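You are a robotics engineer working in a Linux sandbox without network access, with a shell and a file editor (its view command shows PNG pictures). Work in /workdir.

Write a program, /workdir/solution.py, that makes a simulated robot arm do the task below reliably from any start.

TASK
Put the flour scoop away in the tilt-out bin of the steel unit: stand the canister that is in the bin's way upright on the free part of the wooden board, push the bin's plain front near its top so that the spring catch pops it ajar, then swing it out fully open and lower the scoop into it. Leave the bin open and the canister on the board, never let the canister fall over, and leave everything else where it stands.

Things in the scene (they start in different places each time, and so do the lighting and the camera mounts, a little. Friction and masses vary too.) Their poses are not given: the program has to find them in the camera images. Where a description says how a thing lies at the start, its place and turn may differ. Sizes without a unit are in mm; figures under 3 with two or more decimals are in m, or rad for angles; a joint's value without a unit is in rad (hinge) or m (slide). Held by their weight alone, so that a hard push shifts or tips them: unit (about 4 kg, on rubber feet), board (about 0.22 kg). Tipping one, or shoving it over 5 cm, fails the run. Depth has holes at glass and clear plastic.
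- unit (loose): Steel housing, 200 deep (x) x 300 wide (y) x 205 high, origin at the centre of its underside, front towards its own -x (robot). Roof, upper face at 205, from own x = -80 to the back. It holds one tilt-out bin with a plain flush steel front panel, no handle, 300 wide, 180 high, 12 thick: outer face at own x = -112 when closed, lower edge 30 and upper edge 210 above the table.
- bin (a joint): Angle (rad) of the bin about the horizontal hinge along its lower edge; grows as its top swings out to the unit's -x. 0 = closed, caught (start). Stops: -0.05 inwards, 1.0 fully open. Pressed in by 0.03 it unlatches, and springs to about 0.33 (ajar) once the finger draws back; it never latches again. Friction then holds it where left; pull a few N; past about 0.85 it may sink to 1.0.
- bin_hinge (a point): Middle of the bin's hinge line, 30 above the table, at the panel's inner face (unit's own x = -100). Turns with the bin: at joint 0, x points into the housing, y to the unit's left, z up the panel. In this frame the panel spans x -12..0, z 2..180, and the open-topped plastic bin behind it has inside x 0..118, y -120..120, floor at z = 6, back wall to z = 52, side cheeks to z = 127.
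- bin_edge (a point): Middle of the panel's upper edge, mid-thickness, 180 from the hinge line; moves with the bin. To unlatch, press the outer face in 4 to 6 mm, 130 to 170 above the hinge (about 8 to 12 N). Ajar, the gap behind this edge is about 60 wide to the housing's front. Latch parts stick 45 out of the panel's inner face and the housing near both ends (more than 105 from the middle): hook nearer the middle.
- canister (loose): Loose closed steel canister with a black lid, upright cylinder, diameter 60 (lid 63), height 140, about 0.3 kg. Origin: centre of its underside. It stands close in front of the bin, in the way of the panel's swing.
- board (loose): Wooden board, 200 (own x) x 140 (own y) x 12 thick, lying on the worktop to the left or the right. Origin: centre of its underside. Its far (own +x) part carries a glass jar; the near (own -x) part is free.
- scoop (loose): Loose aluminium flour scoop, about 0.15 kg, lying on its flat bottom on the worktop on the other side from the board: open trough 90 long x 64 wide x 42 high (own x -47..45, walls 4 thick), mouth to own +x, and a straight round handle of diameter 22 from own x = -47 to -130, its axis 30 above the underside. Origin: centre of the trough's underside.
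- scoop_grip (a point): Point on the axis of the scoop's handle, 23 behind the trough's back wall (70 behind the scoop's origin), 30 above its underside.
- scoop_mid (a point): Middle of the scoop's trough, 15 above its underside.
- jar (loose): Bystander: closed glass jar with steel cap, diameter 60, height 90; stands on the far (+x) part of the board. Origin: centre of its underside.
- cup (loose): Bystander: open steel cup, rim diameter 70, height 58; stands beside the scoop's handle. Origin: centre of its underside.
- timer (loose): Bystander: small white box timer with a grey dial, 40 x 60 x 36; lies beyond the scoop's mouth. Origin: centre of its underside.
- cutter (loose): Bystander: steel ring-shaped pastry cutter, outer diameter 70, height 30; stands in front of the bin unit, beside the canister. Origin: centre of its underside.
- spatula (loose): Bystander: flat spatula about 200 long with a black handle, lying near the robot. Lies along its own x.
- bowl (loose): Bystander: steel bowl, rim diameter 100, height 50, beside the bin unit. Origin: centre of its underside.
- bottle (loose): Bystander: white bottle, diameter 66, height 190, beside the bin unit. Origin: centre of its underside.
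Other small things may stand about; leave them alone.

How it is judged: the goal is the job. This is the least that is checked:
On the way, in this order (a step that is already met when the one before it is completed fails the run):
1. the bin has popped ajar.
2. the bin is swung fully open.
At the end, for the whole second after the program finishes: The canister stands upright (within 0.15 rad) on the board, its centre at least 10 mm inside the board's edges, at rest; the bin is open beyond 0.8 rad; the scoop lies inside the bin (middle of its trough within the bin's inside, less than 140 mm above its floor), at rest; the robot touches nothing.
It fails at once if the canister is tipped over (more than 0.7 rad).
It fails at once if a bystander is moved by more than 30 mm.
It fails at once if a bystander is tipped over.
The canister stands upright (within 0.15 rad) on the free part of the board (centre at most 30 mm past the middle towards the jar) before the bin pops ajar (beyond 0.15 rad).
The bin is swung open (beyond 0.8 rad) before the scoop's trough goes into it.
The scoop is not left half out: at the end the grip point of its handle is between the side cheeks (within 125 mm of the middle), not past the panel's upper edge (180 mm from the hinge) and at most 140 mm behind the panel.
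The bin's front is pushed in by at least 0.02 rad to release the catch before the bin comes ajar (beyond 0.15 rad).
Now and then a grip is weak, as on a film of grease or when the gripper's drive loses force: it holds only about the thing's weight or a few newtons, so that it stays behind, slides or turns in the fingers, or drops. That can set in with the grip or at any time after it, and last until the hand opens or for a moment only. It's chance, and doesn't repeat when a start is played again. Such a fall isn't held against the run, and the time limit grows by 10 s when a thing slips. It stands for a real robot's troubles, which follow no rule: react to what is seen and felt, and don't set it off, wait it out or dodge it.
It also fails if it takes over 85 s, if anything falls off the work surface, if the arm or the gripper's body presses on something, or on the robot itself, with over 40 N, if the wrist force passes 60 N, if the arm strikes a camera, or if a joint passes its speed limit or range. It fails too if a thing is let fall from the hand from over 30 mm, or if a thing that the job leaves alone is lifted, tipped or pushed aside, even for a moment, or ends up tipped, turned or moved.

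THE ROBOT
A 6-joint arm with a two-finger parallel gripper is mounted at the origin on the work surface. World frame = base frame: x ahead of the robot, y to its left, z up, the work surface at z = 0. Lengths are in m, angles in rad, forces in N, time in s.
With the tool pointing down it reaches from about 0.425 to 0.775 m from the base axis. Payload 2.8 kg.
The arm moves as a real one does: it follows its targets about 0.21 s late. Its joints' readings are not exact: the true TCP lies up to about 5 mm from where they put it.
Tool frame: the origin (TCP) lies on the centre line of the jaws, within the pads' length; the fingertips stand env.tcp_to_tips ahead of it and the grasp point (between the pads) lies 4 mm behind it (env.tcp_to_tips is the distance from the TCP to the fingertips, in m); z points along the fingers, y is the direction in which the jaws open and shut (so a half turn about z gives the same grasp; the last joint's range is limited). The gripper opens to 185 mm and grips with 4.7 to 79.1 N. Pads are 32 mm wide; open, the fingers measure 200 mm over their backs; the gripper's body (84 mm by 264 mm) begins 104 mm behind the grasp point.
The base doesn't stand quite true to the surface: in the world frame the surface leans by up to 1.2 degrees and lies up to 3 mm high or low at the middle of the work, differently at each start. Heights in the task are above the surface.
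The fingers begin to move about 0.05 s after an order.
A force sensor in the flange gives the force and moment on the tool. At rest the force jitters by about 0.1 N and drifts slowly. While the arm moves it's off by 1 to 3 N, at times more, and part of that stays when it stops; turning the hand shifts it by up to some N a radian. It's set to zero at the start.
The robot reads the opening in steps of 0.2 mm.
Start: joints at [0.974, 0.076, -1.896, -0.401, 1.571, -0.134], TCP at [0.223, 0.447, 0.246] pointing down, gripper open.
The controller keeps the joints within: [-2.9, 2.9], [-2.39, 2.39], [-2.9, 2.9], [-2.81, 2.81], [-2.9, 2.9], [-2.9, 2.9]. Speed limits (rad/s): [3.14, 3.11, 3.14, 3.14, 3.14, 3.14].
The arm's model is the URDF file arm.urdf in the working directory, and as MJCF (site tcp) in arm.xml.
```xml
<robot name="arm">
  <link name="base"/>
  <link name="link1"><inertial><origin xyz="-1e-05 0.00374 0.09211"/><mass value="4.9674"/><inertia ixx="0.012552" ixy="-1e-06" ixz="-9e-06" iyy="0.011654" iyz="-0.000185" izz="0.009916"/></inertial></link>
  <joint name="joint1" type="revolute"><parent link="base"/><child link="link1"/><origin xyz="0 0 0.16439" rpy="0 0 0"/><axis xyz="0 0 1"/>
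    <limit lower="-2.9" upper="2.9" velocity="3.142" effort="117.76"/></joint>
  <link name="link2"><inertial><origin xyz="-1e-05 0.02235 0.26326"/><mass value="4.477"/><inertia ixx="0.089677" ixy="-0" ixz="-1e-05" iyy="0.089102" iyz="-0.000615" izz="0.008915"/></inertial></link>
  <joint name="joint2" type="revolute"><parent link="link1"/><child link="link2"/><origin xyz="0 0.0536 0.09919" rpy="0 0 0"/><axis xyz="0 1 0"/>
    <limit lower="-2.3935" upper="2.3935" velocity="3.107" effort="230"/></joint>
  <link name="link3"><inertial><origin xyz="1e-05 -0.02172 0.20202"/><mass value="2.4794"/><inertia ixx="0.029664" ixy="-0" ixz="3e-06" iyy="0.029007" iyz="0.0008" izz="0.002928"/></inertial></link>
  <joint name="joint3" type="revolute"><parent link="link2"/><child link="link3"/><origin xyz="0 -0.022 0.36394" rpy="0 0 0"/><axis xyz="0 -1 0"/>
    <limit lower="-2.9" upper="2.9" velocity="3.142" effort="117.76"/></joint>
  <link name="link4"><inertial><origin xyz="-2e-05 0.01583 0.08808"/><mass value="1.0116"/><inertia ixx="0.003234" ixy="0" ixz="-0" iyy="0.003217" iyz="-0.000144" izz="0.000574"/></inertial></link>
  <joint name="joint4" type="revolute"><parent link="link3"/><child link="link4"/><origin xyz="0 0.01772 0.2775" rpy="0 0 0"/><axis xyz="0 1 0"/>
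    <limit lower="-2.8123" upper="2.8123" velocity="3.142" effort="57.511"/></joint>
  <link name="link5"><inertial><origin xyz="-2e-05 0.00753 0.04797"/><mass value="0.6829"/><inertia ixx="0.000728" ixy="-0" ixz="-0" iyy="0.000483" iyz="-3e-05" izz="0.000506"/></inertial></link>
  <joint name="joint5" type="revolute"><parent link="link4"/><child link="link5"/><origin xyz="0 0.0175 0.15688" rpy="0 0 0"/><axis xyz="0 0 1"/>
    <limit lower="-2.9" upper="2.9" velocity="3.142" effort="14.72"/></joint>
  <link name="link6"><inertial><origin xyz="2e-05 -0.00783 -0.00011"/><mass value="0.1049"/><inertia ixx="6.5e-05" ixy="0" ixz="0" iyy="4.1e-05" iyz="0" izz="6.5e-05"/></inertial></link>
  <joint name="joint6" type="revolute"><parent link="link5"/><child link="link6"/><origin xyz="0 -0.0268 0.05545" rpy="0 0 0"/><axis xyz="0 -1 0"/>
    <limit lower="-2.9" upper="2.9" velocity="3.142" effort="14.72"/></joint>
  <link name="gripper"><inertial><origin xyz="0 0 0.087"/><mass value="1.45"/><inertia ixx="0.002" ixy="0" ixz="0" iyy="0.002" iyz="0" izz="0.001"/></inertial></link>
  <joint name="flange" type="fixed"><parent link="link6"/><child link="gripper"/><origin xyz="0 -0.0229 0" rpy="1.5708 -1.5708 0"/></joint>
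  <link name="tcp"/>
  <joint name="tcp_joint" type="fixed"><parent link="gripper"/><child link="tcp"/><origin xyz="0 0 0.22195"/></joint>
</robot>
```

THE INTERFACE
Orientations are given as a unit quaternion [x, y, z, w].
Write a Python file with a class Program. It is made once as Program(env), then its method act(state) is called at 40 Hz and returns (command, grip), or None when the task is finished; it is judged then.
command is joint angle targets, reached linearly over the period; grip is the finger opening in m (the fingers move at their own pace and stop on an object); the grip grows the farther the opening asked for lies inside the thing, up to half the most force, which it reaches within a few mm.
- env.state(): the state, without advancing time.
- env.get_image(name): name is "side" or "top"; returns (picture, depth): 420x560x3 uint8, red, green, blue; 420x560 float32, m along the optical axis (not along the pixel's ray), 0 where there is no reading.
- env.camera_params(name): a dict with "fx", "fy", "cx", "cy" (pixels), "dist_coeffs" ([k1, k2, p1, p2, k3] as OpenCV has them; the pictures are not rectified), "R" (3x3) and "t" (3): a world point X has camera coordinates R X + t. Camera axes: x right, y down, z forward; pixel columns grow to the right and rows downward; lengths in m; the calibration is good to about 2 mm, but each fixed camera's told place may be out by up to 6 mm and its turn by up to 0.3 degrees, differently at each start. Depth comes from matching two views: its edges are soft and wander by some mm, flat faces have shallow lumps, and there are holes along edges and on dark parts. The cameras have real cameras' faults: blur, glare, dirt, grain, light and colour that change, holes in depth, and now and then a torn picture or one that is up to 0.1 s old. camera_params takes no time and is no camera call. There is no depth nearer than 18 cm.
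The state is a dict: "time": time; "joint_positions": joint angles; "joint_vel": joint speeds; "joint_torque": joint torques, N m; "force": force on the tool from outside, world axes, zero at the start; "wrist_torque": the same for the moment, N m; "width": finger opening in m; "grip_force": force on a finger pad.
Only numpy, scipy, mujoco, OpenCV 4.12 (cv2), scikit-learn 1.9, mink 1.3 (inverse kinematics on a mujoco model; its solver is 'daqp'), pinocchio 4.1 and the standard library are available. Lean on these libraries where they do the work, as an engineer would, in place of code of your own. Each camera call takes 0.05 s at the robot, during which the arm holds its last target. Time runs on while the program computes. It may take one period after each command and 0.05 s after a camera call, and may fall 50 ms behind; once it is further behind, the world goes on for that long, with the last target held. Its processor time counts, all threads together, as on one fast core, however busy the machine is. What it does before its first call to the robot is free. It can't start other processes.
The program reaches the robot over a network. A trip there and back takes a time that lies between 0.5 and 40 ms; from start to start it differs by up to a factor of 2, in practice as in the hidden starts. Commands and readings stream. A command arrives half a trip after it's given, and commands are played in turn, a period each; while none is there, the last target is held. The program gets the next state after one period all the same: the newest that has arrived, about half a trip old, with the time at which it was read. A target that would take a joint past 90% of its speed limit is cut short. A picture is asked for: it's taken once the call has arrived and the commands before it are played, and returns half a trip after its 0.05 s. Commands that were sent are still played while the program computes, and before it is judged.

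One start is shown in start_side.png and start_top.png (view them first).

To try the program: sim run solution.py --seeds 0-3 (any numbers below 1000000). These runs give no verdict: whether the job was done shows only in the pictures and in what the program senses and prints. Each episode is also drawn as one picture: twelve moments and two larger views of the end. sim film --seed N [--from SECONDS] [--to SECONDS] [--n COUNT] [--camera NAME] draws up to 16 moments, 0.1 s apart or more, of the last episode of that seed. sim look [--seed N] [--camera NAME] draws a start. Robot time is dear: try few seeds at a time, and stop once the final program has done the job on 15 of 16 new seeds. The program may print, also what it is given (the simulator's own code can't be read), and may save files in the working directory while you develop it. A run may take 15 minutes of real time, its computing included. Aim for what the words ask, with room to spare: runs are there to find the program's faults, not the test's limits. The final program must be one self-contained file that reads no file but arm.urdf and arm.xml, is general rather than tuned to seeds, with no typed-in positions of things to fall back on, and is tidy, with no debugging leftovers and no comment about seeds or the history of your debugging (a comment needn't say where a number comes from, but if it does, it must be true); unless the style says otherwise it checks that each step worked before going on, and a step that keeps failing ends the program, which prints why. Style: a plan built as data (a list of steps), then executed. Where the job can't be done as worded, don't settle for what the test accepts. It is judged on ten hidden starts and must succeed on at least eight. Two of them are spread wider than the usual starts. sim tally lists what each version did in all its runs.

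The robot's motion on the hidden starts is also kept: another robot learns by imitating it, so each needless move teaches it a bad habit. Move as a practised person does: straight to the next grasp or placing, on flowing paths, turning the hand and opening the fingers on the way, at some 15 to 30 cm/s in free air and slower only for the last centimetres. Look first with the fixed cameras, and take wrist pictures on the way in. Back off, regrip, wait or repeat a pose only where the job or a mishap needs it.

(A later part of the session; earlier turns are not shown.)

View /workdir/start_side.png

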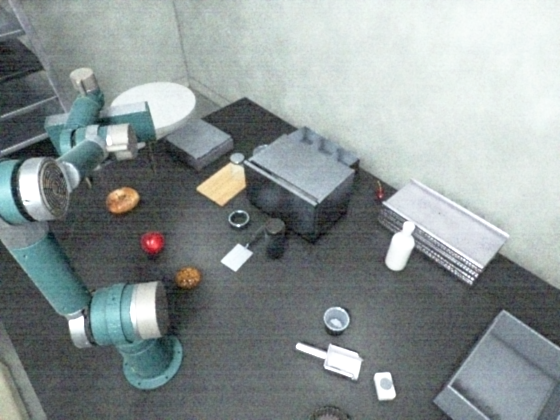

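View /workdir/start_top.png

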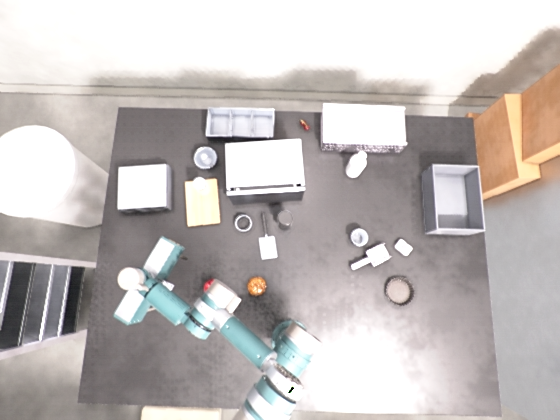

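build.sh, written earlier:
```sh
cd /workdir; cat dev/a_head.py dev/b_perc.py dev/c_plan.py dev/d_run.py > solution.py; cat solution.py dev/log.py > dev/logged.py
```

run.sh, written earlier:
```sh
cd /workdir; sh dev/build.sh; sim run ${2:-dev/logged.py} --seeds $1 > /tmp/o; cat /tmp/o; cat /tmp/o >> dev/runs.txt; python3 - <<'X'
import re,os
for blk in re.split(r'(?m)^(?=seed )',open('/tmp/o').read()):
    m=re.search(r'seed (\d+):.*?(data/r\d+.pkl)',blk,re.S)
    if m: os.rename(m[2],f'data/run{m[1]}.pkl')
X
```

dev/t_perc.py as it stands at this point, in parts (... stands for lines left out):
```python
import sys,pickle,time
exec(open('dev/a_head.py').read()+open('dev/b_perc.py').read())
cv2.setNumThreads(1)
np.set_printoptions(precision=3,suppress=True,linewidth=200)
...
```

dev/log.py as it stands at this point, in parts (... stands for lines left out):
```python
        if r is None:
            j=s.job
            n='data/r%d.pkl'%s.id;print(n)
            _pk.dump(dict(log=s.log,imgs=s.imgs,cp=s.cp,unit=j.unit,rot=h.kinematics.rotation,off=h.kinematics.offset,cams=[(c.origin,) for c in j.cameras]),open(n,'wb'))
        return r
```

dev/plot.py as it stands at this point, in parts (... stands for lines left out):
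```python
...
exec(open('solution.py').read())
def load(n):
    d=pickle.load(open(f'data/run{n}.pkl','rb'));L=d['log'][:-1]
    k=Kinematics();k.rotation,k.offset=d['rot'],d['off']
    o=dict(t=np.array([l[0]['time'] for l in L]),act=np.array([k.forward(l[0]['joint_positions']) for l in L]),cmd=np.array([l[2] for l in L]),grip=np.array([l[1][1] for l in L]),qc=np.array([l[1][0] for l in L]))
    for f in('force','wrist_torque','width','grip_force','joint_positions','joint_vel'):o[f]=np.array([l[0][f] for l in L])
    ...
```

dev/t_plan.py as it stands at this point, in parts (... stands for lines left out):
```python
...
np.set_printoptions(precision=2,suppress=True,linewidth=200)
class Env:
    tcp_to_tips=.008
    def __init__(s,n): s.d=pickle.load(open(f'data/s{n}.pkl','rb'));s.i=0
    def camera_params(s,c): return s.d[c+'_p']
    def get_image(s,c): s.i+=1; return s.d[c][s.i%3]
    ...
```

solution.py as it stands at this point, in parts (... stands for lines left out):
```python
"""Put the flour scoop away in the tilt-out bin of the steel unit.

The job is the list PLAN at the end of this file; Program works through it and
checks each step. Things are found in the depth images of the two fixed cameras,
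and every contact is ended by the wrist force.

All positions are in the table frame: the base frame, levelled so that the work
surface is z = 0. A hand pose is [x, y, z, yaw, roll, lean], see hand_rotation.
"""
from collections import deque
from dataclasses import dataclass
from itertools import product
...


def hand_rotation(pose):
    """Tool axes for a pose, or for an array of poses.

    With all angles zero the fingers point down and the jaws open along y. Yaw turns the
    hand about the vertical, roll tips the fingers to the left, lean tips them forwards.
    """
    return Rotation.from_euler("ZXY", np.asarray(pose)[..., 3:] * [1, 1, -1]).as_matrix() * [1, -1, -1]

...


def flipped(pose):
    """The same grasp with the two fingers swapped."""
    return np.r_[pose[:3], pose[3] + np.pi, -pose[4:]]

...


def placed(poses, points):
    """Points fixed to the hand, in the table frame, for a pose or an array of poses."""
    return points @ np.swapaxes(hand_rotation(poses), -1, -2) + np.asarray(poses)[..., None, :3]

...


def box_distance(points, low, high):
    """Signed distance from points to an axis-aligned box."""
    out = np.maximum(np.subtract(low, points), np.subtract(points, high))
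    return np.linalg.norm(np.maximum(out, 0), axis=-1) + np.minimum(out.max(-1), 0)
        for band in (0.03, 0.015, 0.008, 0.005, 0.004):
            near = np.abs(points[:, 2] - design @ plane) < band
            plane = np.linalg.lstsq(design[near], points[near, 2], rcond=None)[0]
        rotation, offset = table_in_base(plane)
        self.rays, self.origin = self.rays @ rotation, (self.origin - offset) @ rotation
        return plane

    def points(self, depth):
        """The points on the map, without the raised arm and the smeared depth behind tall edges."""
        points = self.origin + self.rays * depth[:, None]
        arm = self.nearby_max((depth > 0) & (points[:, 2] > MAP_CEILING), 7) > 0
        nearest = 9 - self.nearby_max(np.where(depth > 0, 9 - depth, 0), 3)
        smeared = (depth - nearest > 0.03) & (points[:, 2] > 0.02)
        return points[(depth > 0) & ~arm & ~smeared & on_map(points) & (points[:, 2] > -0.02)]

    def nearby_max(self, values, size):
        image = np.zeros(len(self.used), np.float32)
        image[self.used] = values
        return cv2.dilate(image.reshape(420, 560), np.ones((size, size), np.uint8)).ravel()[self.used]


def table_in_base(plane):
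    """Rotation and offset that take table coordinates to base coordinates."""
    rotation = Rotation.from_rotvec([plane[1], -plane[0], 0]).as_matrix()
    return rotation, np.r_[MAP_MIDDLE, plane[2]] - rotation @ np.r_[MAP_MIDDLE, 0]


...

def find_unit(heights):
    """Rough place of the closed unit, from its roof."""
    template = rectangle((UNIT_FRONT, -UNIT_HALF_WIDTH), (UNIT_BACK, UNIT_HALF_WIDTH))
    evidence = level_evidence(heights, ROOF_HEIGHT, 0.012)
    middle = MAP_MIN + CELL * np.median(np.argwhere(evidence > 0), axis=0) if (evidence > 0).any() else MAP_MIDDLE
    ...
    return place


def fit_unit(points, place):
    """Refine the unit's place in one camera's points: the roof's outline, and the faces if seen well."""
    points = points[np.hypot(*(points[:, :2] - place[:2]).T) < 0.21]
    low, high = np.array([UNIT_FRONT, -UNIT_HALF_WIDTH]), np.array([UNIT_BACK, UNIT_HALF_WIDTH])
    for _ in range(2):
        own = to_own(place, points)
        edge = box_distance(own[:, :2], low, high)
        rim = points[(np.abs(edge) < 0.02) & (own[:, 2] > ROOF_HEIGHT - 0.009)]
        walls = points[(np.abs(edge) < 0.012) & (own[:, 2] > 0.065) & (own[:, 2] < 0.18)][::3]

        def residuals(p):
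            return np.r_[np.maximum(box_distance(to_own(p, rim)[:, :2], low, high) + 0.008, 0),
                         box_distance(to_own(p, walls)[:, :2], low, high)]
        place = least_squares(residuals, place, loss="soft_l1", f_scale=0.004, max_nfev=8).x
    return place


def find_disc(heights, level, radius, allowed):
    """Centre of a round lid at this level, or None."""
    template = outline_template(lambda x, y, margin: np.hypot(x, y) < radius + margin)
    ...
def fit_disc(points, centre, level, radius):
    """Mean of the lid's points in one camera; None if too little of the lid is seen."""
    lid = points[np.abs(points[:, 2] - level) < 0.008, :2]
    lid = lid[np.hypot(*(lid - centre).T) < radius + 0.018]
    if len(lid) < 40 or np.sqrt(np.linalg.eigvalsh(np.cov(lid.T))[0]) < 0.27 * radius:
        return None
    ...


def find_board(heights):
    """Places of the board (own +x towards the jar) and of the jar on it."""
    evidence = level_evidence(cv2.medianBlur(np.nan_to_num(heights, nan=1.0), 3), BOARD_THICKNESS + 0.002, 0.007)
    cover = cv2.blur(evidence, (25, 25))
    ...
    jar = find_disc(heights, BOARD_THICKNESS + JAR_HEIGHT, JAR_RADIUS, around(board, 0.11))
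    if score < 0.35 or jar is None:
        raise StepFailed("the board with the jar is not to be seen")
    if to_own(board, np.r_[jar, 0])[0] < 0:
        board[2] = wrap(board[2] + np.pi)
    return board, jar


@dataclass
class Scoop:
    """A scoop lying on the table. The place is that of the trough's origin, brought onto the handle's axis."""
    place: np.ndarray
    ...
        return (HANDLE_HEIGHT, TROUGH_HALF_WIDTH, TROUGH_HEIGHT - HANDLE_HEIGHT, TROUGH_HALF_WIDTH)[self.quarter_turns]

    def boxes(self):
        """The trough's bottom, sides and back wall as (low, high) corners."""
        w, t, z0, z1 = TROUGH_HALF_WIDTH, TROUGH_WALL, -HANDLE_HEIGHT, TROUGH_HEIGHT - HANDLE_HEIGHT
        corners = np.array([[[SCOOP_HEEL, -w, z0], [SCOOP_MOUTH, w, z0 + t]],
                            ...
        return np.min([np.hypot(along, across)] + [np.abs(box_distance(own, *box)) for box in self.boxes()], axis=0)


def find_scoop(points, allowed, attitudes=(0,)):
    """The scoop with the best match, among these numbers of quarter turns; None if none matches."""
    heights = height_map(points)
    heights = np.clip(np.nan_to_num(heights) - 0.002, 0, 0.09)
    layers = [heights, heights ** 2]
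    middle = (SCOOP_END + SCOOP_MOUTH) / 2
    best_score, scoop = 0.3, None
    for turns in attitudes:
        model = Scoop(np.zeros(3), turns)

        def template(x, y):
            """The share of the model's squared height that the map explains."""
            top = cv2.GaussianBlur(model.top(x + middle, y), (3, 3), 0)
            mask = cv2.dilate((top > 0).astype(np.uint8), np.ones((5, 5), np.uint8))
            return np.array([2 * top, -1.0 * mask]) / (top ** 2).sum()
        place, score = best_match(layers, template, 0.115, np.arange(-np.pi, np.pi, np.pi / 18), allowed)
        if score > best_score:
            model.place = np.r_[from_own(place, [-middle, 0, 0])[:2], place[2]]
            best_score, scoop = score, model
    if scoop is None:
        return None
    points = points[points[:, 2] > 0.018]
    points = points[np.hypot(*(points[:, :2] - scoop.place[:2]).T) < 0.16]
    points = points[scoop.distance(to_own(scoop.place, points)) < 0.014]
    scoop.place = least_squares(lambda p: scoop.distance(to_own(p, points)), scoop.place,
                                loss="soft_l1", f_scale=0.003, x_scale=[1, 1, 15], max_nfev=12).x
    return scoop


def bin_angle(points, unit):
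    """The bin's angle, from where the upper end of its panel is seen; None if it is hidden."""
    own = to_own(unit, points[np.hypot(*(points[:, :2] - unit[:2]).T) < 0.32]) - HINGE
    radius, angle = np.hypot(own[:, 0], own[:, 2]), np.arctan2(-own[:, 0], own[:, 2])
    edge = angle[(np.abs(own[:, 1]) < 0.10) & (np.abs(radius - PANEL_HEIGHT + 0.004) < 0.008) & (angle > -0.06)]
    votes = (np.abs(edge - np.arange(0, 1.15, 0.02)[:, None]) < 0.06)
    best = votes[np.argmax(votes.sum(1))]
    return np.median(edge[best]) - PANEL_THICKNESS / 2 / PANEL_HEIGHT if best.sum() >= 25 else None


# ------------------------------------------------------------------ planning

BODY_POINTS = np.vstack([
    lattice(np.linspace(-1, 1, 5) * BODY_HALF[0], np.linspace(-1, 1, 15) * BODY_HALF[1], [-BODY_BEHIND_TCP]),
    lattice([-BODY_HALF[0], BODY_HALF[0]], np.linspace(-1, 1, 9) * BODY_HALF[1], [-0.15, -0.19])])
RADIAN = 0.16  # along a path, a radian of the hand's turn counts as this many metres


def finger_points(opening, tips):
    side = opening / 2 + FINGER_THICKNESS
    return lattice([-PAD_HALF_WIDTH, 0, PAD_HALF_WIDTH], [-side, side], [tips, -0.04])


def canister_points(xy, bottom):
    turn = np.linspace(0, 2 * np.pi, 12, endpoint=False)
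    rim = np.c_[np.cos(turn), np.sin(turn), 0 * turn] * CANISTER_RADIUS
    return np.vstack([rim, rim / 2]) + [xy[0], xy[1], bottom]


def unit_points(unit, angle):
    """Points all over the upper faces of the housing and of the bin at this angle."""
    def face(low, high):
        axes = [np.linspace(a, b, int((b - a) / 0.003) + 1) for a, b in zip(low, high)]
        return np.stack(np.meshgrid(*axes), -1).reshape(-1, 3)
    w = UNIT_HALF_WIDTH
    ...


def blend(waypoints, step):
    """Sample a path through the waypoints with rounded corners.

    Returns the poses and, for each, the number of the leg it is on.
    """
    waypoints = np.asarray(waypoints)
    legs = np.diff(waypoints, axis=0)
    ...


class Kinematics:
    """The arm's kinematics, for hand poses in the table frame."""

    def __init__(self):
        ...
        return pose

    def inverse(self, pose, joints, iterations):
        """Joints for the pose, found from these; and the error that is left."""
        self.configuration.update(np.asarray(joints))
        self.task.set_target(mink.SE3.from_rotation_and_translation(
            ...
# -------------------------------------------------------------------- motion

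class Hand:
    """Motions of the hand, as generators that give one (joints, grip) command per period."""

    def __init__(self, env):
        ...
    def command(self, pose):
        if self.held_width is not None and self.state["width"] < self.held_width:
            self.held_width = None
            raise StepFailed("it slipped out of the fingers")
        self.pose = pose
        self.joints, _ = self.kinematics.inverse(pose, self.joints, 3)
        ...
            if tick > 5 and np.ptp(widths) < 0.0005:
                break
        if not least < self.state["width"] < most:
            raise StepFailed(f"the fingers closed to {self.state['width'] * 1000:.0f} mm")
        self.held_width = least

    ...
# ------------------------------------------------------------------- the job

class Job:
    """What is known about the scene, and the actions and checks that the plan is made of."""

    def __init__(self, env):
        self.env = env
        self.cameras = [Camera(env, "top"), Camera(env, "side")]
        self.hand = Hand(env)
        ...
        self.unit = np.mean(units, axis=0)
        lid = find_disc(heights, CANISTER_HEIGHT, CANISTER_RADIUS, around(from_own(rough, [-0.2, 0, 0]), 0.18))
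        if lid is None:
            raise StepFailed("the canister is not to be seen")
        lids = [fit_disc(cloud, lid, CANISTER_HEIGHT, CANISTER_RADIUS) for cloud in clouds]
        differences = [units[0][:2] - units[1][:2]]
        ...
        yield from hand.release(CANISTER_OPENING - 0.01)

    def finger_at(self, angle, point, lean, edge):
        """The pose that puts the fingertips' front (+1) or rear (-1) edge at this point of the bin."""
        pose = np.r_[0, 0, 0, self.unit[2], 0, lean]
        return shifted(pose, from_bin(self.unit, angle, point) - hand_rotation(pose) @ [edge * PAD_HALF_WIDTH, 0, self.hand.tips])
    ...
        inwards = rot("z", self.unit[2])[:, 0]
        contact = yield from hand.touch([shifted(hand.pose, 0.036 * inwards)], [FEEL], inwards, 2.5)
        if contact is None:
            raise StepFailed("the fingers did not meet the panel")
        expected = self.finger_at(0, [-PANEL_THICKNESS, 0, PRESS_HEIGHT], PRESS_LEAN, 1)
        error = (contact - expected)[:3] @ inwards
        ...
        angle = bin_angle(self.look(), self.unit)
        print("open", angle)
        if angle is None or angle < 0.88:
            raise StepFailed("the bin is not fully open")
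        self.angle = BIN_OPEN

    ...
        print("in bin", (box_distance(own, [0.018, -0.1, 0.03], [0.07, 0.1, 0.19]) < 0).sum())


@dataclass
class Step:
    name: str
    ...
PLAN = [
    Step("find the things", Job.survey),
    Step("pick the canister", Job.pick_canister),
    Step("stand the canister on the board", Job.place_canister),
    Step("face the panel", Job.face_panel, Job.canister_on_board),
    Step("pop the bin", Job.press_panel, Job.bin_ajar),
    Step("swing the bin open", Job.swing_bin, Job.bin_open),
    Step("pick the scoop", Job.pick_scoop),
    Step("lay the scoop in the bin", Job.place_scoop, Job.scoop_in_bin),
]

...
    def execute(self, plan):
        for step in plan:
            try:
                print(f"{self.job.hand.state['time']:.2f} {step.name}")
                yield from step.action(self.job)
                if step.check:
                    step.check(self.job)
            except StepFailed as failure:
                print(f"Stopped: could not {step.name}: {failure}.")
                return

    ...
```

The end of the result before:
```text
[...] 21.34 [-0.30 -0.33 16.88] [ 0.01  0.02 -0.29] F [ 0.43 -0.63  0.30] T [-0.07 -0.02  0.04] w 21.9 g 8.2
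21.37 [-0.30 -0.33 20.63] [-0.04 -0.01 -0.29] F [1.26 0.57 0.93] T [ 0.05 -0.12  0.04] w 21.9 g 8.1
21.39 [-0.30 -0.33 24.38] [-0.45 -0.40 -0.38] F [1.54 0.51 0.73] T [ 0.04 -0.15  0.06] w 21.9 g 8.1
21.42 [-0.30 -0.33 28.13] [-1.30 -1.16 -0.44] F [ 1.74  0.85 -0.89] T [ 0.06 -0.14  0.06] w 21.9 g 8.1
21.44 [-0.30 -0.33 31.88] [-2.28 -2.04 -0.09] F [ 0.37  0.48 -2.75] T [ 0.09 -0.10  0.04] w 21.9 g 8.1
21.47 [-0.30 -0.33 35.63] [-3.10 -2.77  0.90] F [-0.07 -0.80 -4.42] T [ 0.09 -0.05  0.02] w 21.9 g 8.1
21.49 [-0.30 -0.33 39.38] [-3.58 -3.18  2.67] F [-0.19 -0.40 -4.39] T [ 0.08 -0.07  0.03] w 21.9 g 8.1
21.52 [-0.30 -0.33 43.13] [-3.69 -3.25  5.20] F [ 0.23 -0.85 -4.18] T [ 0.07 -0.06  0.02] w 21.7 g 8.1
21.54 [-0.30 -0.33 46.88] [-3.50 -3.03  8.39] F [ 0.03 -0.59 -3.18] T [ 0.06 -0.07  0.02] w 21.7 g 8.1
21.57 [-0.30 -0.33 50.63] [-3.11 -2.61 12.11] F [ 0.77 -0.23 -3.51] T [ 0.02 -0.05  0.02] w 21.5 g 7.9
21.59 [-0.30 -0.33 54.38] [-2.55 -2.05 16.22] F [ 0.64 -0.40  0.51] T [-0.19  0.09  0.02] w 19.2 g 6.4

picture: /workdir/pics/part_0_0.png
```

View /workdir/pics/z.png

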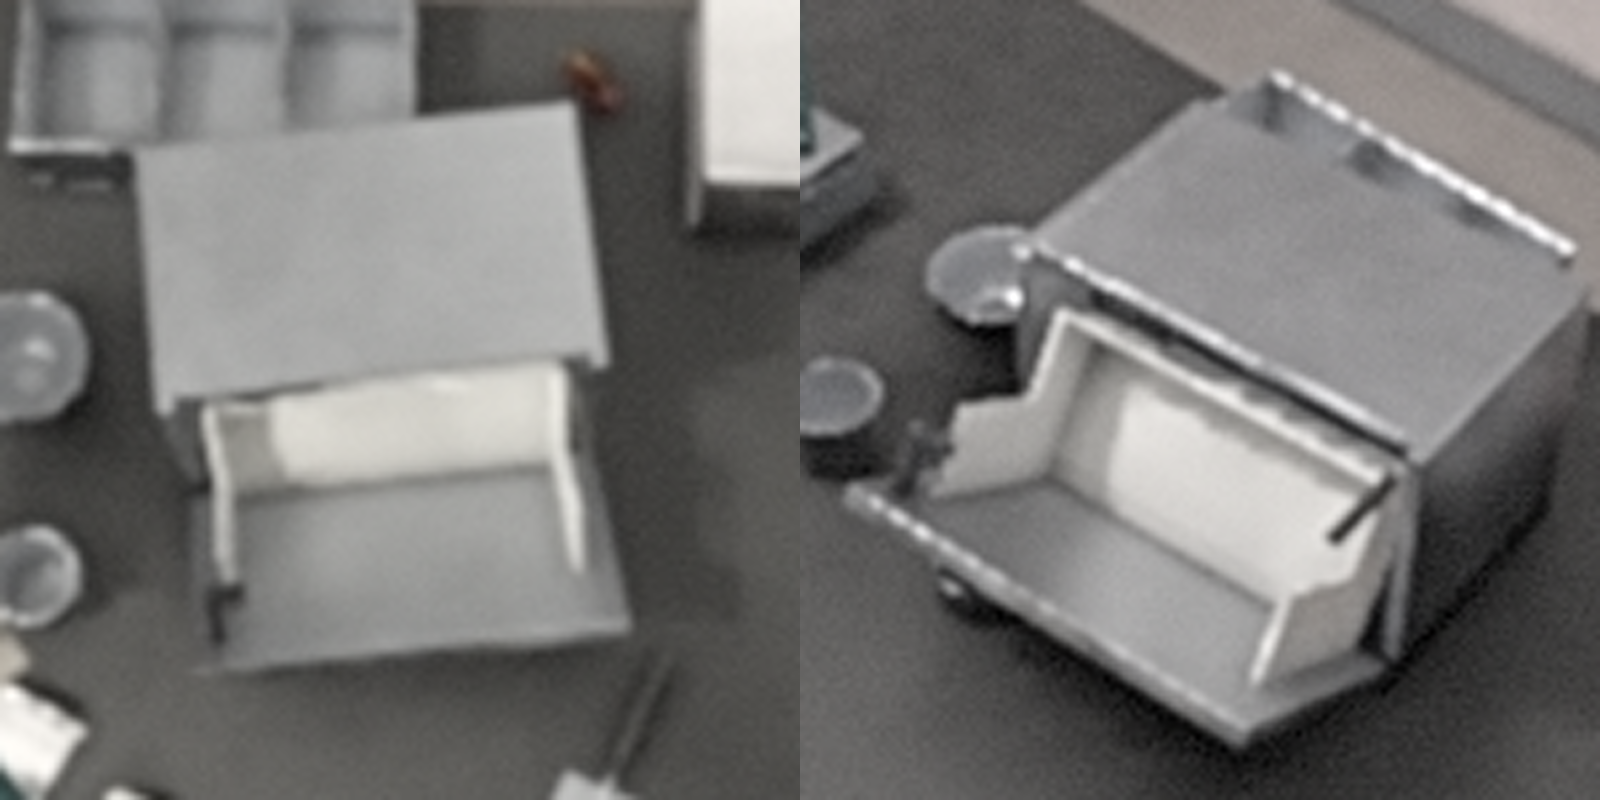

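```bash
cd /workdir; cat > dev/lid.py <<'E'

def lidtest(self):
    h=self.hand;g=h.pose.copy()
    yield from h.move([shifted(g,.025*UP)],[.08]);yield from h.wait(.4)
    print('held',h.force(0,5),h.state['width'])
    h.held_width=None;h.grip=.0608
    yield from h.wait(.8)
    print('loose',h.force(0,5),h.state['width'],h.state['grip_force'])
    h.grip=.03
    yield from h.wait(.3)
    print('tight',h.force(0,5),h.state['width'],h.state['grip_force'])
    c=yield from h.touch([shifted(g,-.005*UP)],[.015],-UP,2.5)
    print(None if c is None else c-g)
    h.pose=c if c is not None else h.pose
    yield from h.release(.09)
PLAN[2:]=[Step('lid',lidtest)]
E
cat dev/logged.py dev/lid.py > dev/x.py; sh dev/run.sh 1-2 dev/x.py
```

```text
seed 1: ran (7.95 s, 0.34 s of it while the program computed)
  peaks (forces smoothed over 0.04 s; joint_speed as a share of its limit): {'wrist_N': 9.84, 'joint_speed': 0.2}
  printed:
    0.11 find the things
    0.11 pick the canister
    4.09 lid
    held [-3.3004 -0.1139 -3.5035] 0.059118
    loose [-3.5842  0.8618  0.7309] 0.060787999999999995 0.3421601839363575
    tight [-3.6249  0.159   0.9013] 0.059452 39.550541639328
    [ 0.0014 -0.0003  0.0252 -0.0002 -0.0013  0.0041]
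    data/r1799221763064505143.pkl
seed 2: ran (8.42 s, 0.28 s of it while the program computed)
  peaks (forces smoothed over 0.04 s; joint_speed as a share of its limit): {'wrist_N': 6.54, 'joint_speed': 0.21}
  printed:
    0.05 find the things
    0.05 pick the canister
    4.48 lid
    held [-2.0262 -1.4374 -4.142 ] 0.059285
    loose [-2.0498 -0.9664  0.5088] 0.060787999999999995 0.22022334393113852
    tight [-1.9706 -0.4729  1.4867] 0.059452 28.298190236091614
    [ 0.0014 -0.0008  0.0239  0.     -0.0009  0.0046]
    data/r1799221763064500713.pkl
seed 1 drawn, picture: /workdir/pics/film_51_1.png
seed 2 drawn, picture: /workdir/pics/film_51_2.png
2 run
```

```bash
cd /workdir; cat > dev/a_head.py <<'E'
"""Put the flour scoop away in the tilt-out bin of the steel unit.

The job is the list PLAN at the end of this file; Program works through it and checks
each step. Things are found in the depth images of the two fixed cameras, and every
contact is ended by the wrist force.

All positions are in the table frame: the base frame, levelled so that the work surface
is z = 0. A place on the table is [x, y, yaw]. A hand pose is [x, y, z, yaw, roll, lean],
see hand_rotation.
"""
from collections import Counter, deque
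from dataclasses import dataclass
from itertools import product
from typing import Callable

import cv2
import mink
import mujoco
import numpy as np
from scipy import ndimage
from scipy.optimize import least_squares
from scipy.spatial import KDTree
from scipy.spatial.transform import Rotation

DT = 0.025
UP = np.array([0.0, 0.0, 1.0])

# Sizes of the things, each in its own frame, and of the gripper.
UNIT_LOW, UNIT_HIGH, ROOF_HEIGHT = np.array([-0.112, -0.150]), np.array([0.100, 0.150]), 0.205
HINGE = np.array([-0.100, 0.0, 0.030])
PANEL_HEIGHT, PANEL_THICKNESS, BIN_FLOOR = 0.180, 0.012, 0.006
BIN_AJAR, BIN_OPEN = 0.33, 1.0
CANISTER_RADIUS, CANISTER_HEIGHT = 0.0315, 0.140
BOARD_HALF, BOARD_THICKNESS = np.array([0.100, 0.070]), 0.012
JAR_RADIUS, JAR_HEIGHT = 0.030, 0.090
SCOOP_MOUTH, SCOOP_HEEL, SCOOP_END = 0.045, -0.047, -0.130
TROUGH_HALF_WIDTH, TROUGH_HEIGHT, TROUGH_WALL = 0.032, 0.042, 0.004
HANDLE_RADIUS, HANDLE_HEIGHT = 0.011, 0.030
PAD_HALF_WIDTH, FINGER_THICKNESS = 0.016, 0.0075
BODY_HALF, BODY_BEHIND_TCP = np.array([0.042, 0.132]), 0.108

# How the job is done.
CANISTER_GRIP_HEIGHT, CANISTER_LIFT, CANISTER_SPOT = 0.105, 0.070, -0.042
PRESS_HEIGHT, PRESS_LEAN, PRESS_DEPTH = 0.152, 0.40, 0.006
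HOOK_RADIUS = 0.152
FIRM_GRIP = 20.0  # N on a pad; a sound grip gives about 40
FAST, CARRY, NEAR, FEEL = 0.28, 0.21, 0.12, 0.022  # m/s

# The part of the work surface that is mapped, and the map's cell size.
MAP_MIN, MAP_MAX, CELL = np.array([0.10, -0.72]), np.array([0.98, 0.72]), 0.004
MAP_SHAPE = tuple(np.round((MAP_MAX - MAP_MIN) / CELL).astype(int))
MAP_MIDDLE = (MAP_MIN + MAP_MAX) / 2
MAP_CEILING = 0.228  # anything higher is the robot


class StepFailed(Exception):
    """A step did not have its effect."""


# ------------------------------------------------------------------ geometry

def wrap(angle):
    return (angle + np.pi) % (2 * np.pi) - np.pi


def rot(axes, angles):
    return Rotation.from_euler(axes, angles).as_matrix()


def lattice(*axes):
    return np.stack(np.meshgrid(*axes, indexing="ij"), -1).reshape(-1, len(axes)).astype(float)


def box_distance(points, low, high):
    """Signed distance from points to an axis-aligned box."""
    out = np.maximum(np.subtract(low, points), np.subtract(points, high))
    return np.linalg.norm(np.maximum(out, 0), axis=-1) + np.minimum(out.max(-1), 0)


def apart(a, b):
    """Horizontal distance between points, places or poses."""
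    return np.linalg.norm(np.asarray(a)[..., :2] - np.asarray(b)[..., :2], axis=-1)


@dataclass
class Frame:
    """A frame's axes and origin in its parent frame."""
    axes: np.ndarray
    origin: np.ndarray

    @staticmethod
    def at(place, height=0.0):
        return Frame(rot("z", place[2]), np.array([place[0], place[1], height]))

    @staticmethod
    def of_hand(pose):
        return Frame(hand_rotation(pose), pose[:3])

    def outer(self, points):
        return np.asarray(points) @ self.axes.T + self.origin

    def own(self, points):
        return (np.asarray(points) - self.origin) @ self.axes

    def inverse(self):
        return Frame(self.axes.T, -self.origin @ self.axes)

    def __matmul__(self, child):
        return Frame(self.axes @ child.axes, self.outer(child.origin))


def bin_frame(unit, angle):
    return Frame.at(unit) @ Frame(rot("y", -angle), HINGE)


def hand_rotation(pose):
    """Tool axes for a pose, or for an array of poses.

    With all angles zero the fingers point down and the jaws open along y. Yaw turns the
    hand about the vertical, roll tips the fingers to the left, lean tips them forwards.
    """
    return rot("ZXY", np.asarray(pose)[..., 3:] * [1, 1, -1]) * [1, -1, -1]


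def hand_pose(position, rotation):
    angles = Rotation.from_matrix(rotation * [1, -1, -1]).as_euler("ZXY") * [1, 1, -1]
    return np.concatenate([position, angles], axis=-1)


def flipped(pose):
    """The same grasp with the two fingers swapped."""
    return np.r_[pose[:3], pose[3] + np.pi, -pose[4:]]


def shifted(pose, offset):
    return pose + np.r_[offset, 0, 0, 0]


def placed(poses, points):
    """Points fixed to the hand, in the table frame, for a pose or an array of poses."""
    return points @ np.swapaxes(hand_rotation(poses), -1, -2) + np.asarray(poses)[..., None, :3]


def span(difference):
    """Length of a step between hand poses, with a radian of turn counted as 16 cm."""
    return np.linalg.norm(difference * [1, 1, 1, 0.16, 0.16, 0.16], axis=-1)


@dataclass
class Scoop:
    """The scoop. Its frame lies on what it rests on, with x along the handle's axis."""
    frame: Frame
    quarter_turns: int = 0  # about the handle: 0 on its bottom, 1 or 3 on a side, 2 upside down

    @property
    def axis_height(self):
        return (HANDLE_HEIGHT, TROUGH_HALF_WIDTH, TROUGH_HEIGHT - HANDLE_HEIGHT, TROUGH_HALF_WIDTH)[self.quarter_turns]

    def moved(self, frame):
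        return Scoop(frame @ self.frame, self.quarter_turns)

    def boxes(self):
        """The trough's bottom, sides and back wall as (low, high) corners."""
        w, t, z0, z1 = TROUGH_HALF_WIDTH, TROUGH_WALL, -HANDLE_HEIGHT, TROUGH_HEIGHT - HANDLE_HEIGHT
        corners = np.array([[[SCOOP_HEEL, -w, z0], [SCOOP_MOUTH, w, z0 + t]],
                            [[SCOOP_HEEL, -w, z0], [SCOOP_MOUTH, t - w, z1]],
                            [[SCOOP_HEEL, w - t, z0], [SCOOP_MOUTH, w, z1]],
                            [[SCOOP_HEEL, -w, z0], [SCOOP_HEEL + t, w, z1]]])
        return np.sort(corners @ rot("x", self.quarter_turns * np.pi / 2).T + self.axis_height * UP, axis=1)

    def outline(self):
        """Points over the trough's outside and along the handle."""
        low, high = self.boxes()[:, 0].min(0), self.boxes()[:, 1].max(0)
        trough = lattice(np.linspace(low[0], high[0], 5), np.linspace(low[1], high[1], 3), [low[2], high[2]])
        handle = lattice(np.linspace(SCOOP_END, SCOOP_HEEL, 5), [0], [self.axis_height - HANDLE_RADIUS])
        return self.frame.outer(np.vstack([trough, handle]))

    def top(self, x, y):
        """Height at own x, y as a depth camera sees it: thin walls come out wider and lower."""
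        heights = (self.axis_height + 0.007) * ((x > SCOOP_END) & (x < SCOOP_HEEL) & (np.abs(y) < HANDLE_RADIUS + 0.002))
        for low, high in self.boxes():
            inside = (x > low[0] - 0.004) & (x < high[0] + 0.004) & (y > low[1] - 0.004) & (y < high[1] + 0.004)
            heights = np.maximum(heights, inside * high[2] * (0.7 if min(high[:2] - low[:2]) < 0.01 else 1.0))
        return heights

    def distance(self, points):
        """Distance from points to the scoop's surface."""
        own = self.frame.own(points)
        along = np.maximum(np.maximum(SCOOP_END - own[:, 0], own[:, 0] - SCOOP_HEEL), 0)
        across = np.hypot(own[:, 1], own[:, 2] - self.axis_height) - HANDLE_RADIUS
        return np.min([np.hypot(along, across)] + [np.abs(box_distance(own, *box)) for box in self.boxes()], axis=0)


E
python3 - <<'E'
b=open('dev/b_perc.py').read()
i=b.index('@dataclass\nclass Scoop')
b=b[:i]
def rep(x,y):
    global b
    assert x in b,x
    b=b.replace(x,y)
rep('''        rotation, offset = table_in_base(plane)
        self.rays, self.origin = self.rays @ rotation, (self.origin - offset) @ rotation
''','''        table = table_frame(plane)
        self.rays, self.origin = self.rays @ table.axes, table.own(self.origin)
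''')
rep('''def table_in_base(plane):
    """Rotation and offset that take table coordinates to base coordinates."""
    rotation = Rotation.from_rotvec([plane[1], -plane[0], 0]).as_matrix()
    return rotation, np.r_[MAP_MIDDLE, plane[2]] - rotation @ np.r_[MAP_MIDDLE, 0]''','''def table_frame(plane):
    """The table frame in the base frame."""
    axes = Rotation.from_rotvec([plane[1], -plane[0], 0]).as_matrix()
    return Frame(axes, np.r_[MAP_MIDDLE, plane[2]] - axes @ np.r_[MAP_MIDDLE, 0])''')
rep('def points(self, depth):','def points(self, depth, ceiling=MAP_CEILING):')
rep('''"""The points on the map, without the raised arm and the smeared depth behind tall edges."""''','''"""The points on the map, without what is above the ceiling and without smeared edges."""''')
rep("(points[:, 2] > MAP_CEILING), 7)","(points[:, 2] > ceiling), 7)")
rep('''        nearest = 9 - self.nearby_max(np.where(depth > 0, 9 - depth, 0), 3)
''','''        nearest = -self.nearby_max(np.where(depth > 0, -depth, -np.inf), 3)
''')
rep("image = np.zeros(len(self.used), np.float32)","image = np.full(len(self.used), -np.inf, np.float32)")
rep("rectangle((UNIT_FRONT, -UNIT_HALF_WIDTH), (UNIT_BACK, UNIT_HALF_WIDTH))","rectangle(UNIT_LOW, UNIT_HIGH)")
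i=b.index('def fit_unit');j=b.index('def find_disc')
b=b[:i]+'''def fit_unit(points, place):
    """Refine the unit's place in one camera's points, from the roof's outline and the walls."""
    def outside(p, subset):
        return box_distance(Frame.at(p).own(subset)[:, :2], UNIT_LOW, UNIT_HIGH)

    def residuals(p, rim, walls):
        return np.r_[np.maximum(outside(p, rim) + 0.008, 0), outside(p, walls)]
    points = points[apart(points, place) < 0.21]
    for _ in range(2):
        edge, height = np.abs(outside(place, points)), points[:, 2]
        rim = points[(edge < 0.02) & (height > ROOF_HEIGHT - 0.009)]
        walls = points[(edge < 0.012) & (height > 0.065) & (height < 0.18)][::3]
        place = least_squares(residuals, place, args=(rim, walls), loss="soft_l1", f_scale=0.004, max_nfev=8).x
    return place


'''+b[j:]
rep("lid[np.hypot(*(lid - centre).T) < radius + 0.018]","lid[apart(lid, centre) < radius + 0.018]")
rep('''"""Places of the board (own +x towards the jar) and of the jar on it."""''','''"""The board's place, with its own +x towards the jar."""''')
rep("to_own(board, np.r_[jar, 0])[0]","Frame.at(board).own(np.r_[jar, 0])[0]")
rep("return board, jar","return board")
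b+='''def find_scoop(points, allowed, attitudes=(0,)):
    """The scoop lying on z = 0 after one of these numbers of quarter turns; None if there is no match."""
    heights = np.clip(np.nan_to_num(height_map(points)) - 0.002, 0, 0.09)
    middle = (SCOOP_END + SCOOP_MOUTH) / 2
    matches = []
    for turns in attitudes:
        def template(x, y, model=Scoop(Frame.at([0, 0, 0]), turns)):
            """Scores the share of the model's squared height that the map explains."""
            top = cv2.GaussianBlur(model.top(x + middle, y), (3, 3), 0)
            mask = cv2.dilate((top > 0).astype(np.uint8), np.ones((5, 5), np.uint8))
            return np.array([2 * top, -1.0 * mask]) / (top ** 2).sum()
        yaws = np.arange(-np.pi, np.pi, np.pi / 18)
        matches.append((*best_match([heights, heights ** 2], template, 0.115, yaws, allowed), turns))
    place, score, turns = max(matches, key=lambda match: match[1])
    if score < 0.4:
        return None
    place = np.r_[Frame.at(place).outer([-middle, 0, 0])[:2], place[2]]
    points = points[(points[:, 2] > 0.015) & (apart(points, place) < 0.16)]
    points = points[Scoop(Frame.at(place), turns).distance(points) < 0.014]
    place = least_squares(lambda p: Scoop(Frame.at(p), turns).distance(points), place,
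                          loss="soft_l1", f_scale=0.003, x_scale=[1, 1, 15], max_nfev=12).x
    return Scoop(Frame.at(place), turns)


def refit_held_scoop(points, held):
    """The held scoop, turned about the jaws' axis and slid along its handle if the points show that.

    Both are in the tool frame. The scoop is changed only on clear evidence, as the hand hides much of it.
    """
    points = points[np.linalg.norm(points, axis=1) < 0.19]
    if len(points) < 30:
        return held
    points = points[::len(points) // 250 + 1]
    nose_down = held.frame.axes[1, 1]
    options = [held.moved(Frame(np.eye(3), slide * held.frame.axes[:, 0])).moved(Frame(rot("y", nose_down * turn), np.zeros(3)))
               for slide, turn in product((0, 0.02, 0.04), np.radians(np.arange(0, 100, 10)))]
    support = np.array([np.exp(-(option.distance(points) / 0.008) ** 2).sum() for option in options])
    best = np.argmax(support)
    print("held", len(points), best, support[0].round(), support[best].round())
    return options[best] if support[best] > 1.4 * support[0] + 10 else held


def bin_angle(points, unit):
    """The bin's angle, from where the upper end of its panel is seen; None if that is hidden."""
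    own = bin_frame(unit, 0).own(points[apart(points, unit) < 0.32])
    radius, angle = np.hypot(own[:, 0], own[:, 2]), np.arctan2(-own[:, 0], own[:, 2])
    edge = angle[(np.abs(own[:, 1]) < 0.10) & (np.abs(radius - PANEL_HEIGHT + 0.004) < 0.008) & (angle > -0.06)]
    votes = np.abs(edge - np.arange(0, 1.15, 0.02)[:, None]) < 0.06
    best = votes[np.argmax(votes.sum(1))]
    return np.median(edge[best]) - PANEL_THICKNESS / 2 / PANEL_HEIGHT if best.sum() >= 25 else None


def bin_contents(points, unit):
    """How many points lie clear of the walls inside the open bin, and how many stick out of it."""
    own = without_strays(bin_frame(unit, BIN_OPEN).own(points[(apart(points, unit) < 0.42) & (points[:, 2] > 0.03)]))
    inside = box_distance(own, [0.016, -0.10, 0.025], [0.10, 0.10, 0.19]) < 0
    sticking_out = np.minimum(box_distance(own, [-0.01, -0.15, 0.222], [0.14, 0.15, 0.32]),
                              box_distance(own, [0.135, -0.10, 0.10], [0.20, 0.10, 0.32])) < 0
    return inside.sum(), sticking_out.sum()


'''
open('dev/b_perc.py','w').write(b)
E
cat > dev/c_plan.py <<'E'
# ------------------------------------------------------------------ planning

BODY_POINTS = np.vstack([
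    lattice(np.linspace(-1, 1, 5) * BODY_HALF[0], np.linspace(-1, 1, 15) * BODY_HALF[1], [-BODY_BEHIND_TCP]),
    lattice([-BODY_HALF[0], BODY_HALF[0]], np.linspace(-1, 1, 9) * BODY_HALF[1], [-0.15, -0.19])])


def finger_points(opening, tips):
    side = opening / 2 + FINGER_THICKNESS
    return lattice([-PAD_HALF_WIDTH, 0, PAD_HALF_WIDTH], [-side, side], [tips, -0.04])


def disc_points(centre, radius):
    turn = np.linspace(0, 2 * np.pi, 16, endpoint=False)
    rim = np.c_[np.cos(turn), np.sin(turn), 0 * turn] * radius
    return np.vstack([rim, rim / 2]) + centre


def unit_points(unit, angle):
    """Points all over the upper faces of the housing, of the bin at this angle, and of their latch parts."""
    def face(low, high):
        return lattice(*[np.linspace(a, b, int((b - a) / 0.003) + 1) for a, b in zip(low, high)])
    w = UNIT_HIGH[1]
    fixed = [face([HINGE[0], -w, ROOF_HEIGHT], [UNIT_HIGH[0], w, ROOF_HEIGHT])]
    moving = [face([0, -w, 0], [0, w, PANEL_HEIGHT]),
              face([-PANEL_THICKNESS, -w, PANEL_HEIGHT], [0, w, PANEL_HEIGHT]),
              face([0.118, -0.124, 0.052], [0.122, 0.124, 0.052])]
    for y in (-0.124, 0.120):
        moving += [face([0, y, height], [depth, y + 0.004, height])
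                   for depth, height in ((0.07, 0.127), (0.10, 0.095), (0.122, 0.06))]
    for y in (-0.135, 0.105):
        moving.append(face([0, y, 0.17], [0.045, y + 0.03, 0.17]))
        fixed.append(face([HINGE[0] - 0.045, y, 0.19], [HINGE[0], y + 0.03, 0.19]))
    return np.vstack([Frame.at(unit).outer(np.vstack(fixed)), bin_frame(unit, angle).outer(np.vstack(moving))])


class Obstacles:
    """A height map of the things on the table, in layers that are each grown by one more cell."""

    def __init__(self, points):
        layer = np.full(MAP_SHAPE, -1.0, np.float32)
        np.maximum.at(layer, cells(points), points[:, 2])
        layers = [layer]
        for index in range(7):
            kernel = cv2.getStructuringElement(cv2.MORPH_CROSS if index % 3 else cv2.MORPH_RECT, (3, 3))
            layers.append(cv2.dilate(layers[-1], kernel) + CELL)
        self.layers = np.dstack(layers)

    def room(self, points):
        """Room round a set of points, or round each of an array of sets; negative if it collides."""
        free = (self.layers[cells(points)] < points[..., 2:]).all(axis=-2)
        return (free.sum(-1) - 1) * CELL


def blend(waypoints, step):
    """Sample a path through the waypoints with rounded corners.

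    Returns the poses and, for each, the number of the leg it is on.
    """
    waypoints = np.asarray(waypoints)
    legs = np.diff(waypoints, axis=0)
    lengths = np.maximum(span(legs), 1e-9)
    poses, leg_numbers, start = [waypoints[:1]], [[0]], waypoints[0]

    def add(a, corner, b, first_leg, second_leg):
        t = np.linspace(0, 1, int((span(corner - a) + span(b - corner)) / step) + 2)[1:, None]
        poses.append((1 - t) ** 2 * a + 2 * t * (1 - t) * corner + t ** 2 * b)
        leg_numbers.append(np.where(t[:, 0] < 0.5, first_leg, second_leg))
    for i in range(len(legs) - 1):
        before = min(lengths[i] / 2, 1.5 * lengths[i + 1], 0.12)
        after = min(lengths[i + 1] / 2, 1.5 * lengths[i], 0.12)
        corner = waypoints[i + 1]
        a, b = corner - legs[i] * before / lengths[i], corner + legs[i + 1] * after / lengths[i + 1]
        if span(a - start) > 1e-5:
            add(start, (start + a) / 2, a, i, i)
        add(a, corner, b, i, i + 1)
        start = b
    add(start, (start + waypoints[-1]) / 2, waypoints[-1], len(legs) - 1, len(legs) - 1)
    return np.vstack(poses), np.concatenate(leg_numbers)


def trajectory(waypoints, speeds, acceleration=0.7):
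    """One pose per control period along the blended path, given a speed limit for each leg."""
    poses, legs = blend(waypoints, 0.001)
    steps = np.maximum(span(np.diff(poses, axis=0)), 1e-9)
    tangents = np.diff(poses, axis=0) / steps[:, None]
    curvature = np.r_[0, span(np.diff(tangents, axis=0)) / steps[1:], 0]
    squared = np.minimum(np.asarray(speeds)[legs] ** 2, acceleration / np.maximum(curvature, 1e-6))
    squared[[0, -1]] = 0
    gain = 2 * acceleration * np.r_[0, np.cumsum(steps)]
    squared = np.minimum.accumulate(squared - gain) + gain
    squared = np.minimum.accumulate((squared + gain)[::-1])[::-1] - gain
    speed = np.sqrt(np.maximum(squared, 1e-4))
    times = np.r_[0, np.cumsum(2 * steps / (speed[1:] + speed[:-1]))]
    ticks = np.arange(DT, times[-1] + DT, DT)
    return np.column_stack([np.interp(ticks, times, column) for column in poses.T])


def route(obstacles, points, start, leave, goal, arrive):
    """Waypoints of a short, clear way from start to goal for these points fixed to the hand.

    It sets off along the offset `leave` and comes in from the offset `arrive`; in between it may
    climb, and swing round things on the robot's side.
    """
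    def ramp(end, offset, cruise):
        if offset[2] > np.hypot(*offset[:2]):
            return [shifted(end, offset * max(1, (cruise - end[2]) / offset[2]))]
        via = shifted(end, offset)
        return [via] * bool(offset.any()) + [shifted(via, (cruise - via[2]) * UP)] * bool(cruise > via[2] + 0.015)

    options = []
    lowest = min(start[2] + leave[2], goal[2] + arrive[2])
    for cruise, swing in product(np.arange(lowest, 0.37, 0.02), [None, *product((0.2, 0.5, 0.8), (0.05, 0.10))]):
        out, back = [start, *ramp(start, leave, cruise)], [goal, *ramp(goal, arrive, cruise)]
        if swing:
            via = out[-1] + swing[0] * (back[-1] - out[-1])
            via[:2] *= 1 - swing[1] / np.hypot(*via[:2])
            out.append(via)
        waypoints = np.array(out + back[::-1])
        length = np.linalg.norm(np.diff(waypoints[:, :3], axis=0), axis=1).sum()
        options.append((length + 0.03 * bool(swing), waypoints))
    best_cost, best = np.inf, None
    for cost, waypoints in sorted(options, key=lambda option: option[0]):
        if cost >= best_cost:
            break
        poses, _ = blend(waypoints, 0.015)
        room = obstacles.room(placed(poses, points))
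        # Next to its ends the way cannot have much more room than the ends have.
        wanted = np.minimum(0.024, np.minimum(room[0] + 0.1 * np.maximum(span(poses - start) - 0.04, 0),
                                              room[-1] + 0.1 * np.maximum(span(poses - goal) - 0.04, 0)))
        lack = np.maximum(wanted - room - 0.002, 0)
        too_near_base = np.maximum(0.37 - np.hypot(poses[:, 0], poses[:, 1]), 0)
        cost += (300 * lack ** 2 + too_near_base).sum() + 15 * lack.max()
        if cost < best_cost and not ((room < 0) & (wanted > 0)).any():
            best_cost, best = cost, waypoints
    if best is None:
        raise StepFailed("there is no clear way")
    return list(best[1:])


class Kinematics:
    """The arm's kinematics, for hand poses in the table frame."""

    def __init__(self):
        model = mujoco.MjModel.from_xml_path("arm.xml")
        self.configuration = mink.Configuration(model)
        self.task = mink.FrameTask("tcp", "site", position_cost=1.0, orientation_cost=0.3, lm_damping=0.05)
        self.limits = [mink.ConfigurationLimit(model)]
        self.table = Frame.at([0, 0, 0])

    def forward(self, joints):
        self.configuration.update(np.asarray(joints))
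        tcp = self.configuration.data.site("tcp")
        pose = hand_pose(self.table.own(tcp.xpos), self.table.axes.T @ tcp.xmat.reshape(3, 3))
        pose[3] = joints[0] - joints[5] + wrap(pose[3] - joints[0] + joints[5])
        return pose

    def inverse(self, pose, joints, iterations):
        """Joints for the pose, found from these; and the error that is left."""
        self.configuration.update(np.asarray(joints))
        target = self.table @ Frame.of_hand(pose)
        self.task.set_target(mink.SE3.from_rotation_and_translation(mink.SO3.from_matrix(target.axes), target.origin))
        for _ in range(iterations):
            velocity = mink.solve_ik(self.configuration, [self.task], 1.0, "daqp", damping=1e-6, limits=self.limits)
            self.configuration.integrate_inplace(velocity, 1.0)
            if np.abs(velocity).max() < 1e-3:
                break
        return self.configuration.q, np.linalg.norm(self.task.compute_error(self.configuration))

    def reachable(self, pose, obstacles):
        """The pose with its yaw wound to suit the last joint; None if the arm cannot safely hold it."""
        azimuth = np.arctan2(pose[1], pose[0]) - 0.12
        twist = np.clip(wrap(azimuth - pose[3]), -2.8, 2.8)
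        joints, error = self.inverse(pose, [azimuth, 0.4, -1.7, -0.53, np.pi / 2, twist], 12)
        if error > 1e-3 or abs(joints[5]) > 2.75 or not -2.68 < joints[2] < -0.5:
            return None
        forearm_end, _, wrist = self.table.own(self.configuration.data.xpos[4:7])
        if np.hypot(*forearm_end[:2]) < 0.16 and forearm_end[2] < 0.36:
            return None
        if obstacles.room(np.linspace(forearm_end, wrist, 8) - 0.06 * UP) < 0.02:
            return None
        pose = pose.copy()
        pose[3] += 2 * np.pi * np.round((joints[0] - joints[5] - pose[3]) / (2 * np.pi))
        return pose


@dataclass
class Grasp:
    pose: np.ndarray
    width: float  # of the thing between the pads
    opening: float  # of the fingers on the way in
    cost: float = 0.0


def scoop_grasps(scoop, obstacles, tips, options, width, opening):
    """Those of the options that have room for the hand, the best first.

    An option is a row of own x, yaw, roll and lean relative to the scoop, and a cost.
    """
    along, cost = options[:, 0], options[:, 4]
    own = np.c_[along, 0 * along, 0 * along + scoop.axis_height, options[:, 1:4]]
    own[:, :3] += 0.003 * hand_rotation(own)[:, :, 2]
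    fingers = finger_points(opening, tips)
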